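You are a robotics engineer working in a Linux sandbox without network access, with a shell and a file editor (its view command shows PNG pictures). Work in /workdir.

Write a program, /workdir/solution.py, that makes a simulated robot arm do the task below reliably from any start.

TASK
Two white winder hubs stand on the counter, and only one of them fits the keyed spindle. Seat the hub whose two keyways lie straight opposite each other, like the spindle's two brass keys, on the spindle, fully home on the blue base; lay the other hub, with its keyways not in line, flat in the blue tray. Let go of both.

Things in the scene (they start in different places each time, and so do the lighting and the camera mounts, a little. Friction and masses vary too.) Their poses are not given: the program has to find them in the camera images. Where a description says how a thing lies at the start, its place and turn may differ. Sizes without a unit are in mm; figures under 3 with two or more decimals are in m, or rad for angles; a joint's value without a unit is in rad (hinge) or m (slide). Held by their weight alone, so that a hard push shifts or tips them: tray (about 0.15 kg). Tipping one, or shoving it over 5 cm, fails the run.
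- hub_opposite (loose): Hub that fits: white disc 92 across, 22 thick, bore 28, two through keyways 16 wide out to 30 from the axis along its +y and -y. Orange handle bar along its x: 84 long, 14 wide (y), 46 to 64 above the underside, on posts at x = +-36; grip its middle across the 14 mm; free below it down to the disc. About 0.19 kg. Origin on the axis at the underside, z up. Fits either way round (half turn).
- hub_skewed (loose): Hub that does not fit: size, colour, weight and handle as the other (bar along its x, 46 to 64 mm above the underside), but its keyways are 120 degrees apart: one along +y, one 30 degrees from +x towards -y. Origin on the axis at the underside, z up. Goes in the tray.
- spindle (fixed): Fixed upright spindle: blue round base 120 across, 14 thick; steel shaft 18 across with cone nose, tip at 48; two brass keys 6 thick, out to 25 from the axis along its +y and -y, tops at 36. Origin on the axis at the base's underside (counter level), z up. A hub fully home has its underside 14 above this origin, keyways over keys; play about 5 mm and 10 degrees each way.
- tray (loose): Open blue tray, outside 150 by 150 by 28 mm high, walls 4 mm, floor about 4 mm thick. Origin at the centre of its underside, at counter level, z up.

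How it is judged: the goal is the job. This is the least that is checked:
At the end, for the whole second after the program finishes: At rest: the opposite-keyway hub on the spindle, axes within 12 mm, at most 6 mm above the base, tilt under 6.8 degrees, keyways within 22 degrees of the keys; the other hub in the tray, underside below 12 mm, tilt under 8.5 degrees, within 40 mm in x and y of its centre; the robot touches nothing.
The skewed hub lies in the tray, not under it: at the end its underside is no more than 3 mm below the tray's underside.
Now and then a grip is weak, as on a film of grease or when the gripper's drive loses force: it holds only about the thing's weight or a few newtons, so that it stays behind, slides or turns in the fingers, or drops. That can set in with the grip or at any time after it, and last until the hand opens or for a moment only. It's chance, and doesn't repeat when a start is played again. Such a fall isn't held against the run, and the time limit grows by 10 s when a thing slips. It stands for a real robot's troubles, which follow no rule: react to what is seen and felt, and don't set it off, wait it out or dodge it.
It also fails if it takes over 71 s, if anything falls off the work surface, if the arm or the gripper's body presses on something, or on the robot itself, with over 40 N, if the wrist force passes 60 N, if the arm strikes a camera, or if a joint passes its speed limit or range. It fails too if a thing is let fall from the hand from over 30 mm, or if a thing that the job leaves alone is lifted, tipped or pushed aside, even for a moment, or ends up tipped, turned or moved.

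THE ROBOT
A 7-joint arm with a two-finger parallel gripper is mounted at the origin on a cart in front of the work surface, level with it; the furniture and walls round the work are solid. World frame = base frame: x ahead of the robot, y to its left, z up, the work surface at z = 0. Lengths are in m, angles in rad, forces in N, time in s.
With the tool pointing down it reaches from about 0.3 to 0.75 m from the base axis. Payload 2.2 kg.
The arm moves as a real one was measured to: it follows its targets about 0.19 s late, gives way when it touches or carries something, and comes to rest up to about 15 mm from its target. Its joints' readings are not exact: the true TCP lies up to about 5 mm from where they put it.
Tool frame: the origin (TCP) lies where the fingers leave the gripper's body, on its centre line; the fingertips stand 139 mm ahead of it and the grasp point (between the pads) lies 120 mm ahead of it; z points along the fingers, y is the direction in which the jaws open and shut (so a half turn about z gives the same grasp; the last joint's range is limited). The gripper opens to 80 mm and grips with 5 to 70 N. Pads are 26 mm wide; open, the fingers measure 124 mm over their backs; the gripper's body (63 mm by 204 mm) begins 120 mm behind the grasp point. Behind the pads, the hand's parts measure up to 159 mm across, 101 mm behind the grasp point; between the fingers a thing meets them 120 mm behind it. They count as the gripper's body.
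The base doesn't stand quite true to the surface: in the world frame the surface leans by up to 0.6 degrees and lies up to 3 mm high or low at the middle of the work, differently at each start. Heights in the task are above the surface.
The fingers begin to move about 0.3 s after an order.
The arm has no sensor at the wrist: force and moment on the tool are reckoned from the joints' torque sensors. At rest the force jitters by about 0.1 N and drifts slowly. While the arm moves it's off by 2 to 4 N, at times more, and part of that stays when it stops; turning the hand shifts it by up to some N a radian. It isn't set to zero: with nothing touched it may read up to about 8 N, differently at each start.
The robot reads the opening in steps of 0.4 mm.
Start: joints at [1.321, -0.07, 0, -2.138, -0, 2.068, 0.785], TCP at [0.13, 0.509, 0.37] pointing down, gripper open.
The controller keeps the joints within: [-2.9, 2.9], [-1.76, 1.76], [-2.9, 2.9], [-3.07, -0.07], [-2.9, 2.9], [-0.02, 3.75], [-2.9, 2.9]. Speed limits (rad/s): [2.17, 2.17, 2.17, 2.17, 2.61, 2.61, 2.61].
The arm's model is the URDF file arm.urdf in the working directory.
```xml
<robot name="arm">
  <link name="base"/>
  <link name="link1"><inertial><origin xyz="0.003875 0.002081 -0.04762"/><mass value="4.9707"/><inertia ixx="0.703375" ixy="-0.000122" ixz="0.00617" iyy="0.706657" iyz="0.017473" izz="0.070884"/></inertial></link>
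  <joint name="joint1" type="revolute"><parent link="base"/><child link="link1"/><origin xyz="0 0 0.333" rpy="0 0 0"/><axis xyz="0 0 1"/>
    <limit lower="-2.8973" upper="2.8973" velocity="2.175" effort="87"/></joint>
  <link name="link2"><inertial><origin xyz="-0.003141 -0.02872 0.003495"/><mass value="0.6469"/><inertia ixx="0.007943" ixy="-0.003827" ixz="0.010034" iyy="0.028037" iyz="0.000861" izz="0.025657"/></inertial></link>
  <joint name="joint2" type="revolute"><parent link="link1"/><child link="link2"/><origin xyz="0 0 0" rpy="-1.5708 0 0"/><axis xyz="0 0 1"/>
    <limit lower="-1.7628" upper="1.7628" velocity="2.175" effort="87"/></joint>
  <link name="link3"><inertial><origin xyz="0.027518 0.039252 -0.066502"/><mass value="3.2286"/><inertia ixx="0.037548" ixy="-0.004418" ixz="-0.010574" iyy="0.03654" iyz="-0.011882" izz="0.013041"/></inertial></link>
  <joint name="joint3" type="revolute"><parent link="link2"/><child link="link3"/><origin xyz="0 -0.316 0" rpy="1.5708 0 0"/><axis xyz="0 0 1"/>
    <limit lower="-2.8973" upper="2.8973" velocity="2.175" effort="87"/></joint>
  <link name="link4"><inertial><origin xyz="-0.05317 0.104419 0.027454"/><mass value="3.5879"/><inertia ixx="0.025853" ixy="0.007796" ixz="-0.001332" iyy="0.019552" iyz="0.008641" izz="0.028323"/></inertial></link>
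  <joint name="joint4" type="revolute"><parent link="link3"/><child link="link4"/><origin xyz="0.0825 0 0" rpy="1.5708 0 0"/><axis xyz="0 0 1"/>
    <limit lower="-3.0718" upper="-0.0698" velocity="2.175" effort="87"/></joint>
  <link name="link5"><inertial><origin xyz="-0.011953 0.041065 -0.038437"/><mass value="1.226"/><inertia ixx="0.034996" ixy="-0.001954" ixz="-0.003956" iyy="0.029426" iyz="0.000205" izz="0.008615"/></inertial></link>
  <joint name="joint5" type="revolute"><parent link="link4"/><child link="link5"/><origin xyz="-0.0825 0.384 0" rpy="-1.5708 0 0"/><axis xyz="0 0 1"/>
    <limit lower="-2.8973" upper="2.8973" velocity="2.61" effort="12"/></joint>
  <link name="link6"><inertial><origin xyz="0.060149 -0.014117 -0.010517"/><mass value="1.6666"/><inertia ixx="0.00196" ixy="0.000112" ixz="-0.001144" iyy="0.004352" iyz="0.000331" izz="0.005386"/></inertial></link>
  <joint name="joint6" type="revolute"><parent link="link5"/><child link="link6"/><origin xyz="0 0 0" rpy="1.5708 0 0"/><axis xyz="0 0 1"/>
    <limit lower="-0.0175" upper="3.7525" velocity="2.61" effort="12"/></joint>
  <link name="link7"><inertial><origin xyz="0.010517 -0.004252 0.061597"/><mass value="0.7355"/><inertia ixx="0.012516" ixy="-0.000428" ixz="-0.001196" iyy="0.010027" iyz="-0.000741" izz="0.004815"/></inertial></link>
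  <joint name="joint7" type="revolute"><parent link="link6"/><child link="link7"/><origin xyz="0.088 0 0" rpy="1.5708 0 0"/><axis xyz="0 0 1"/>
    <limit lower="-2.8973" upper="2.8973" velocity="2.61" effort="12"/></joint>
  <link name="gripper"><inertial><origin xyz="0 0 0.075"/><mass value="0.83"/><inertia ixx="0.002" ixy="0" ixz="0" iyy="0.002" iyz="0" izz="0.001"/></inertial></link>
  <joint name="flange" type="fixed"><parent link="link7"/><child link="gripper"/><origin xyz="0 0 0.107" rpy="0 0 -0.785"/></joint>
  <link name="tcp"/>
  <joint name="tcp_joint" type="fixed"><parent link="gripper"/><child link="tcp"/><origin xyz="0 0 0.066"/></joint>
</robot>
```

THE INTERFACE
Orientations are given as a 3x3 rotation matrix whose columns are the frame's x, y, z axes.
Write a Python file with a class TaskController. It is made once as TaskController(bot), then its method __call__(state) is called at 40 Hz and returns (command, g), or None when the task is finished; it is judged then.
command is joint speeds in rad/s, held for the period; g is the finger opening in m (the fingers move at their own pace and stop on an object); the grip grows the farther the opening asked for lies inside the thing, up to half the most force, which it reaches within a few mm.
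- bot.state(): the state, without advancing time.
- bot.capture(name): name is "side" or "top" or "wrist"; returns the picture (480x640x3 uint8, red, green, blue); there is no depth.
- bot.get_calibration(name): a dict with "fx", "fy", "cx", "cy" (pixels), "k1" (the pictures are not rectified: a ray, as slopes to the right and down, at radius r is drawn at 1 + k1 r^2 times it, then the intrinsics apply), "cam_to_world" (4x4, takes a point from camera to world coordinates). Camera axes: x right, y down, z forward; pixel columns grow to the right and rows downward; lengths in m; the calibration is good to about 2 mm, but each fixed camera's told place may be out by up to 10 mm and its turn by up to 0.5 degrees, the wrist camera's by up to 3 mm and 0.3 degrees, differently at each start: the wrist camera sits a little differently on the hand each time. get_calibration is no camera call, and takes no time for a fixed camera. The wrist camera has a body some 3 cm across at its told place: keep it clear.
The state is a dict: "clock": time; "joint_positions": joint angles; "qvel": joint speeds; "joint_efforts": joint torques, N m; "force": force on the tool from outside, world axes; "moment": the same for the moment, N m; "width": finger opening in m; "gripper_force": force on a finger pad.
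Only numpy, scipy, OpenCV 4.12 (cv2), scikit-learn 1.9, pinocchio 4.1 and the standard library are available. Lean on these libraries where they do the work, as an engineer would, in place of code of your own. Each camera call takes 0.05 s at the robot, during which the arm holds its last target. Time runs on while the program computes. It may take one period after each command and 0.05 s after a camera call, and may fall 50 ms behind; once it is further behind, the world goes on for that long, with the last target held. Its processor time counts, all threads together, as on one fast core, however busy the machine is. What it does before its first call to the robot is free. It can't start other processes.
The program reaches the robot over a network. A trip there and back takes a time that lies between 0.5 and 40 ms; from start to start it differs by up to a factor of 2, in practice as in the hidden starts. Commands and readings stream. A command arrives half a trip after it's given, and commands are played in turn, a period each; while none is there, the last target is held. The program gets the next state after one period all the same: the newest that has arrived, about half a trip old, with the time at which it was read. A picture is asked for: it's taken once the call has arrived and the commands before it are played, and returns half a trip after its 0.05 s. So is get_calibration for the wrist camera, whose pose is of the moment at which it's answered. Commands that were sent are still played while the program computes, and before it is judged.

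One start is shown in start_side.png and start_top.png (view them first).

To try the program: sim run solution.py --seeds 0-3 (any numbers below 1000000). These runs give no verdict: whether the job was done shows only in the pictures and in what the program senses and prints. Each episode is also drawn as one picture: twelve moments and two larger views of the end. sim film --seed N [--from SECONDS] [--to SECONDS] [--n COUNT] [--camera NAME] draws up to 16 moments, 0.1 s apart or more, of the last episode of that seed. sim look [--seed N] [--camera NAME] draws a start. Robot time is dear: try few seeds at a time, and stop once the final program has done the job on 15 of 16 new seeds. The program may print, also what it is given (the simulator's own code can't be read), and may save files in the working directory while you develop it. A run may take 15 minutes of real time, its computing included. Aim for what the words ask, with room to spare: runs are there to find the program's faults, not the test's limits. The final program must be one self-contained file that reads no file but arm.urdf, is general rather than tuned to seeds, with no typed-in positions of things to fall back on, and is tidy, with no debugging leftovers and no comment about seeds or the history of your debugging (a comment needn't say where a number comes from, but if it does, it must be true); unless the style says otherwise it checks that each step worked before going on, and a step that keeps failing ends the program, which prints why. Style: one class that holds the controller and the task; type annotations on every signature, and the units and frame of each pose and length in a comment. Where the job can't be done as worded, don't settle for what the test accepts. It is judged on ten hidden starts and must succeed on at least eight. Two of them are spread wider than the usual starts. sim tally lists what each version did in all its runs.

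View /workdir/start_side.png

View /workdir/start_top.png

```bash
cd /workdir; ls -la; sim --help; sim run --help; sim look --help; sim film --help; nproc; python3 -V
```

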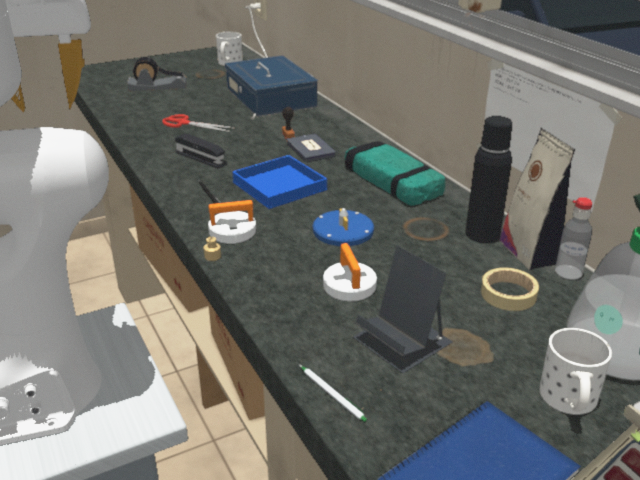

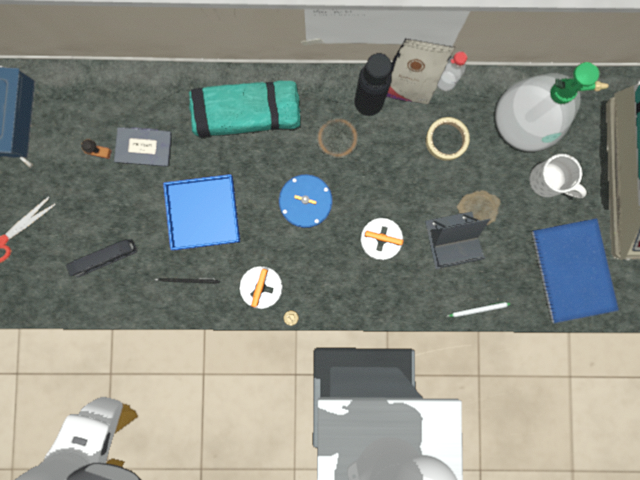

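```text
total 892
drwxr-xr-x  3 agent agent   4096 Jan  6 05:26 .
drwxr-xr-x 23 root  root    4096 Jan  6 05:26 ..
-rw-r--r--  1 agent agent   3567 Jan  1  1970 arm.urdf
drwxr-xr-x  2 agent agent   4096 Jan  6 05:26 pics
-rw-r--r--  1 agent agent 474650 Jan  1  1970 start_side.png
-rw-r--r--  1 agent agent 419557 Jan  1  1970 start_top.png
usage: sim [-h] {run,look,film,tally} ...

positional arguments:
  {run,look,film,tally}

options:
  -h, --help            show this help message and exit
usage: sim run [-h] [--seeds SEEDS] [--film] program

positional arguments:
  program

options:
  -h, --help     show this help message and exit
  --seeds SEEDS
  --film
usage: sim look [-h] [--seed SEED] [--camera CAMERA]

options:
  -h, --help       show this help message and exit
  --seed SEED
  --camera CAMERA
usage: sim film [-h] [--seed SEED] [--from START] [--to STOP] [--n N]
                [--camera CAMERA]

options:
  -h, --help       show this help message and exit
  --seed SEED
  --from START
  --to STOP
  --n N
  --camera CAMERA
4
Python 3.13.15
```

```bash
cd /workdir; for s in 0 1 2 3 4 5 6 7; do sim look --seed $s --camera top; done; sim look --seed 0 --camera wrist; sim look --seed 1; ls pics; sim tally
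```

```text
picture: /workdir/pics/look_1.png
picture: /workdir/pics/look_2.png
picture: /workdir/pics/look_3.png
picture: /workdir/pics/look_4.png
picture: /workdir/pics/look_5.png
picture: /workdir/pics/look_6.png
picture: /workdir/pics/look_7.png
picture: /workdir/pics/look_8.png
picture: /workdir/pics/look_9.png
picture: /workdir/pics/look_10.png
look_1.png
look_10.png
look_2.png
look_3.png
look_4.png
look_5.png
look_6.png
look_7.png
look_8.png
look_9.png
no runs yet
```

```bash
cd /workdir; cat > mont.py <<'E'
import sys,cv2,numpy as np
out,cols=sys.argv[1],int(sys.argv[2])
ims=[cv2.imread(f) for f in sys.argv[3:]]
print([i.shape for i in ims])
ims=[cv2.resize(i,(ims[0].shape[1],ims[0].shape[0])) for i in ims]
while len(ims)%cols: ims.append(ims[0]*0)
cv2.imwrite(out,np.vstack([np.hstack(ims[i:i+cols]) for i in range(0,len(ims),cols)]))
E
python3 mont.py m.png 3 pics/look_{1,2,3,4,5,6,7,8,9}.png
```

View /workdir/m.png

```text
[(480, 640, 3), (480, 640, 3), (480, 640, 3), (480, 640, 3), (480, 640, 3), (480, 640, 3), (480, 640, 3), (480, 640, 3), (480, 640, 3)]
```

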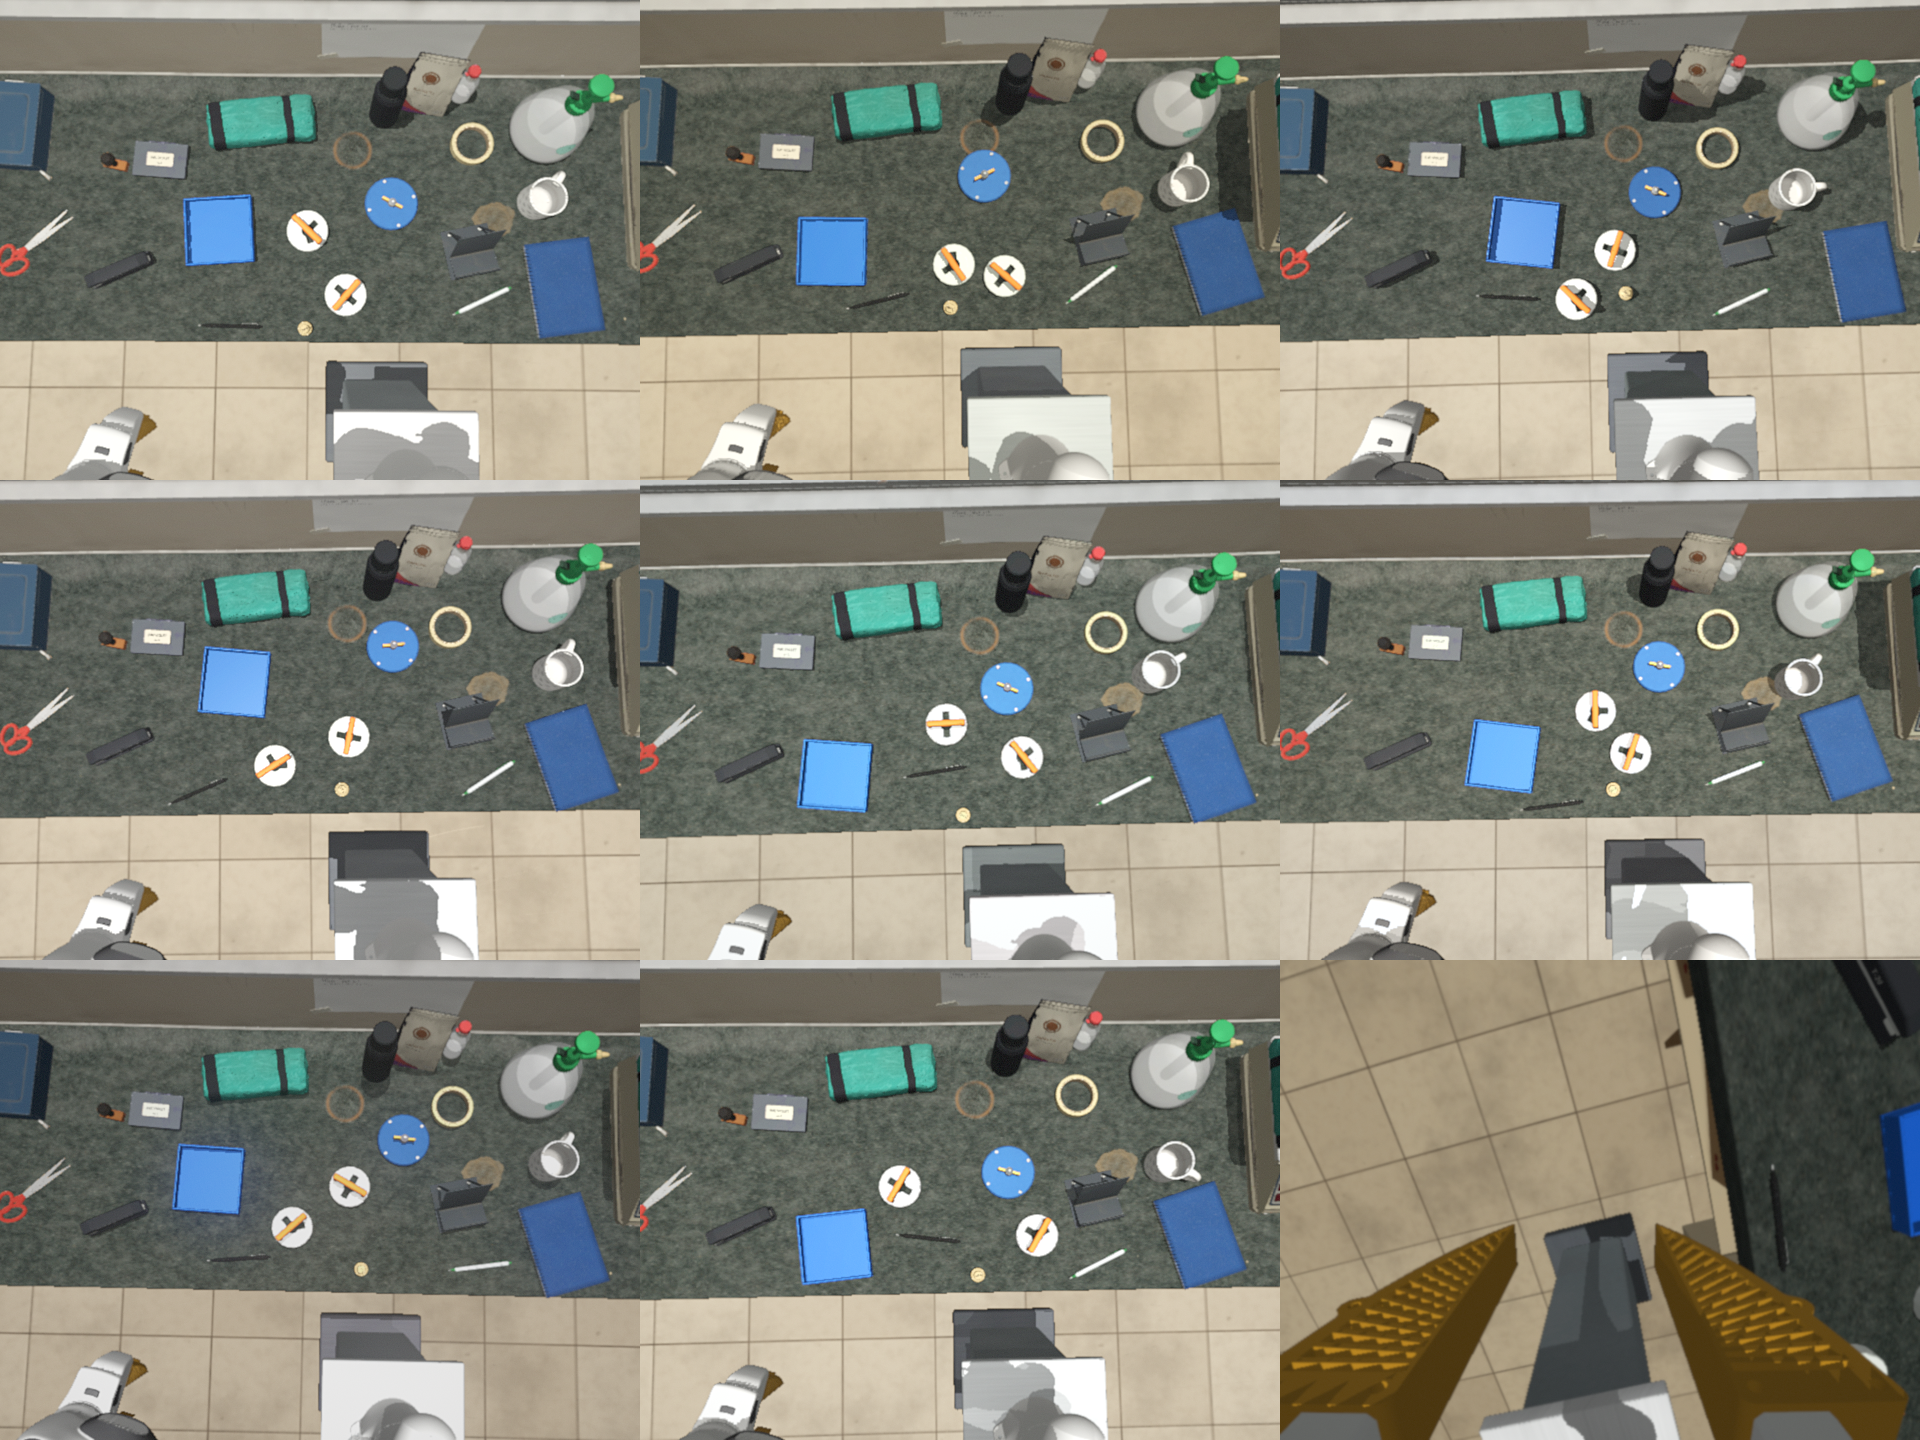

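```bash
cd /workdir; mkdir -p d; cat > probe0.py <<'E'
import numpy as np, cv2, pinocchio as pin, pickle, os
np.set_printoptions(precision=4,suppress=True)
class TaskController:
    def __init__(s,bot):
        s.bot=bot
        m=pin.buildModelFromUrdf('arm.urdf'); d=m.createData()
        st=bot.state(); print(st)
        pin.framesForwardKinematics(m,d,np.array(st['joint_positions'])); T=d.oMf[m.getFrameId('tcp')].homogeneous
        print(T); o={}
        for n in ['top','side','wrist']:
            c=bot.get_calibration(n); print(n,c); o[n]=(bot.capture(n),c)
        print(np.linalg.inv(T)@np.array(c['cam_to_world']))
        pickle.dump(o,open('d/p0.pkl','wb')); print(os.getcwd())
    def __call__(s,st): return None
E
sim run probe0.py --seeds 0; ls d
```

```text
seed 0: ran (1.46 s)
  peaks (forces smoothed over 0.04 s; joint_speed as a share of its limit): {'wrist_N': 0.04, 'joint_speed': 0.0}
  printed:
    {'clock': 0.0, 'joint_positions': array([ 1.321 , -0.0711,  0.    , -2.1425,  0.    ,  2.068 ,  0.785 ]), 'qvel': array([-0.0015, -0.0007, -0.0011, -0.    ,  0.0008,  0.0023,  0.0002]), 'joint_efforts': array([  1.2457, -31.0061,   1.1597,  24.2715,   1.1006,   1.972 ,
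            -0.2143]), 'force': array([ 3.0096,  3.4998, -5.7165]), 'moment': array([ 0.4554, -0.759 , -0.2258]), 'gripper_force': 0.0, 'width': 0.08064}
    [[ 0.2472  0.969  -0.0009  0.1295]
     [ 0.969  -0.2472 -0.0033  0.5075]
     [-0.0034 -0.     -1.      0.3688]
     [ 0.      0.      0.      1.    ]]
    top {'fx': 591.327456903798, 'fy': 591.327456903798, 'cx': 327.58515183756, 'cy': 232.51227958822025, 'k1': 0.017975161487240765, 'cam_to_world': array([[-0.0002, -0.9952,  0.0975,  0.4209],
           [-1.    ,  0.0006,  0.0041,  0.1704],
           [-0.0041, -0.0975, -0.9952,  1.3491],
           [ 0.    ,  0.    ,  0.    ,  1.    ]])}
    side {'fx': 707.8486703481706, 'fy': 707.8486703481706, 'cx': 322.03259977936204, 'cy': 237.96147695389675, 'k1': -0.004521886680743074, 'cam_to_world': array([[ 0.8628, -0.2696,  0.4277, -0.0324],
           [-0.5049, -0.4142,  0.7573, -0.8436],
           [-0.0271, -0.8693, -0.4935,  0.6842],
           [ 0.    ,  0.    ,  0.    ,  1.    ]])}
    wrist {'fx': 340.24753131741477, 'fy': 340.24753131741477, 'cx': 319.5804308086794, 'cy': 236.55530568041414, 'k1': -0.01669849441791461, 'cam_to_world': array([[ 0.969 , -0.2387, -0.0637,  0.158 ],
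           [-0.247 , -0.9364, -0.2495,  0.5777],
           [-0.0001,  0.2575, -0.9663,  0.415 ],
           [ 0.    ,  0.    ,  0.    ,  1.    ]])}
    [[ 0.0002 -0.9672 -0.2542  0.075 ]
     [ 1.      0.0002 -0.      0.0102]
     [ 0.0001 -0.2542  0.9672 -0.0464]
     [ 0.      0.      0.      1.    ]]
    /workdir
1 run
p0.pkl
```

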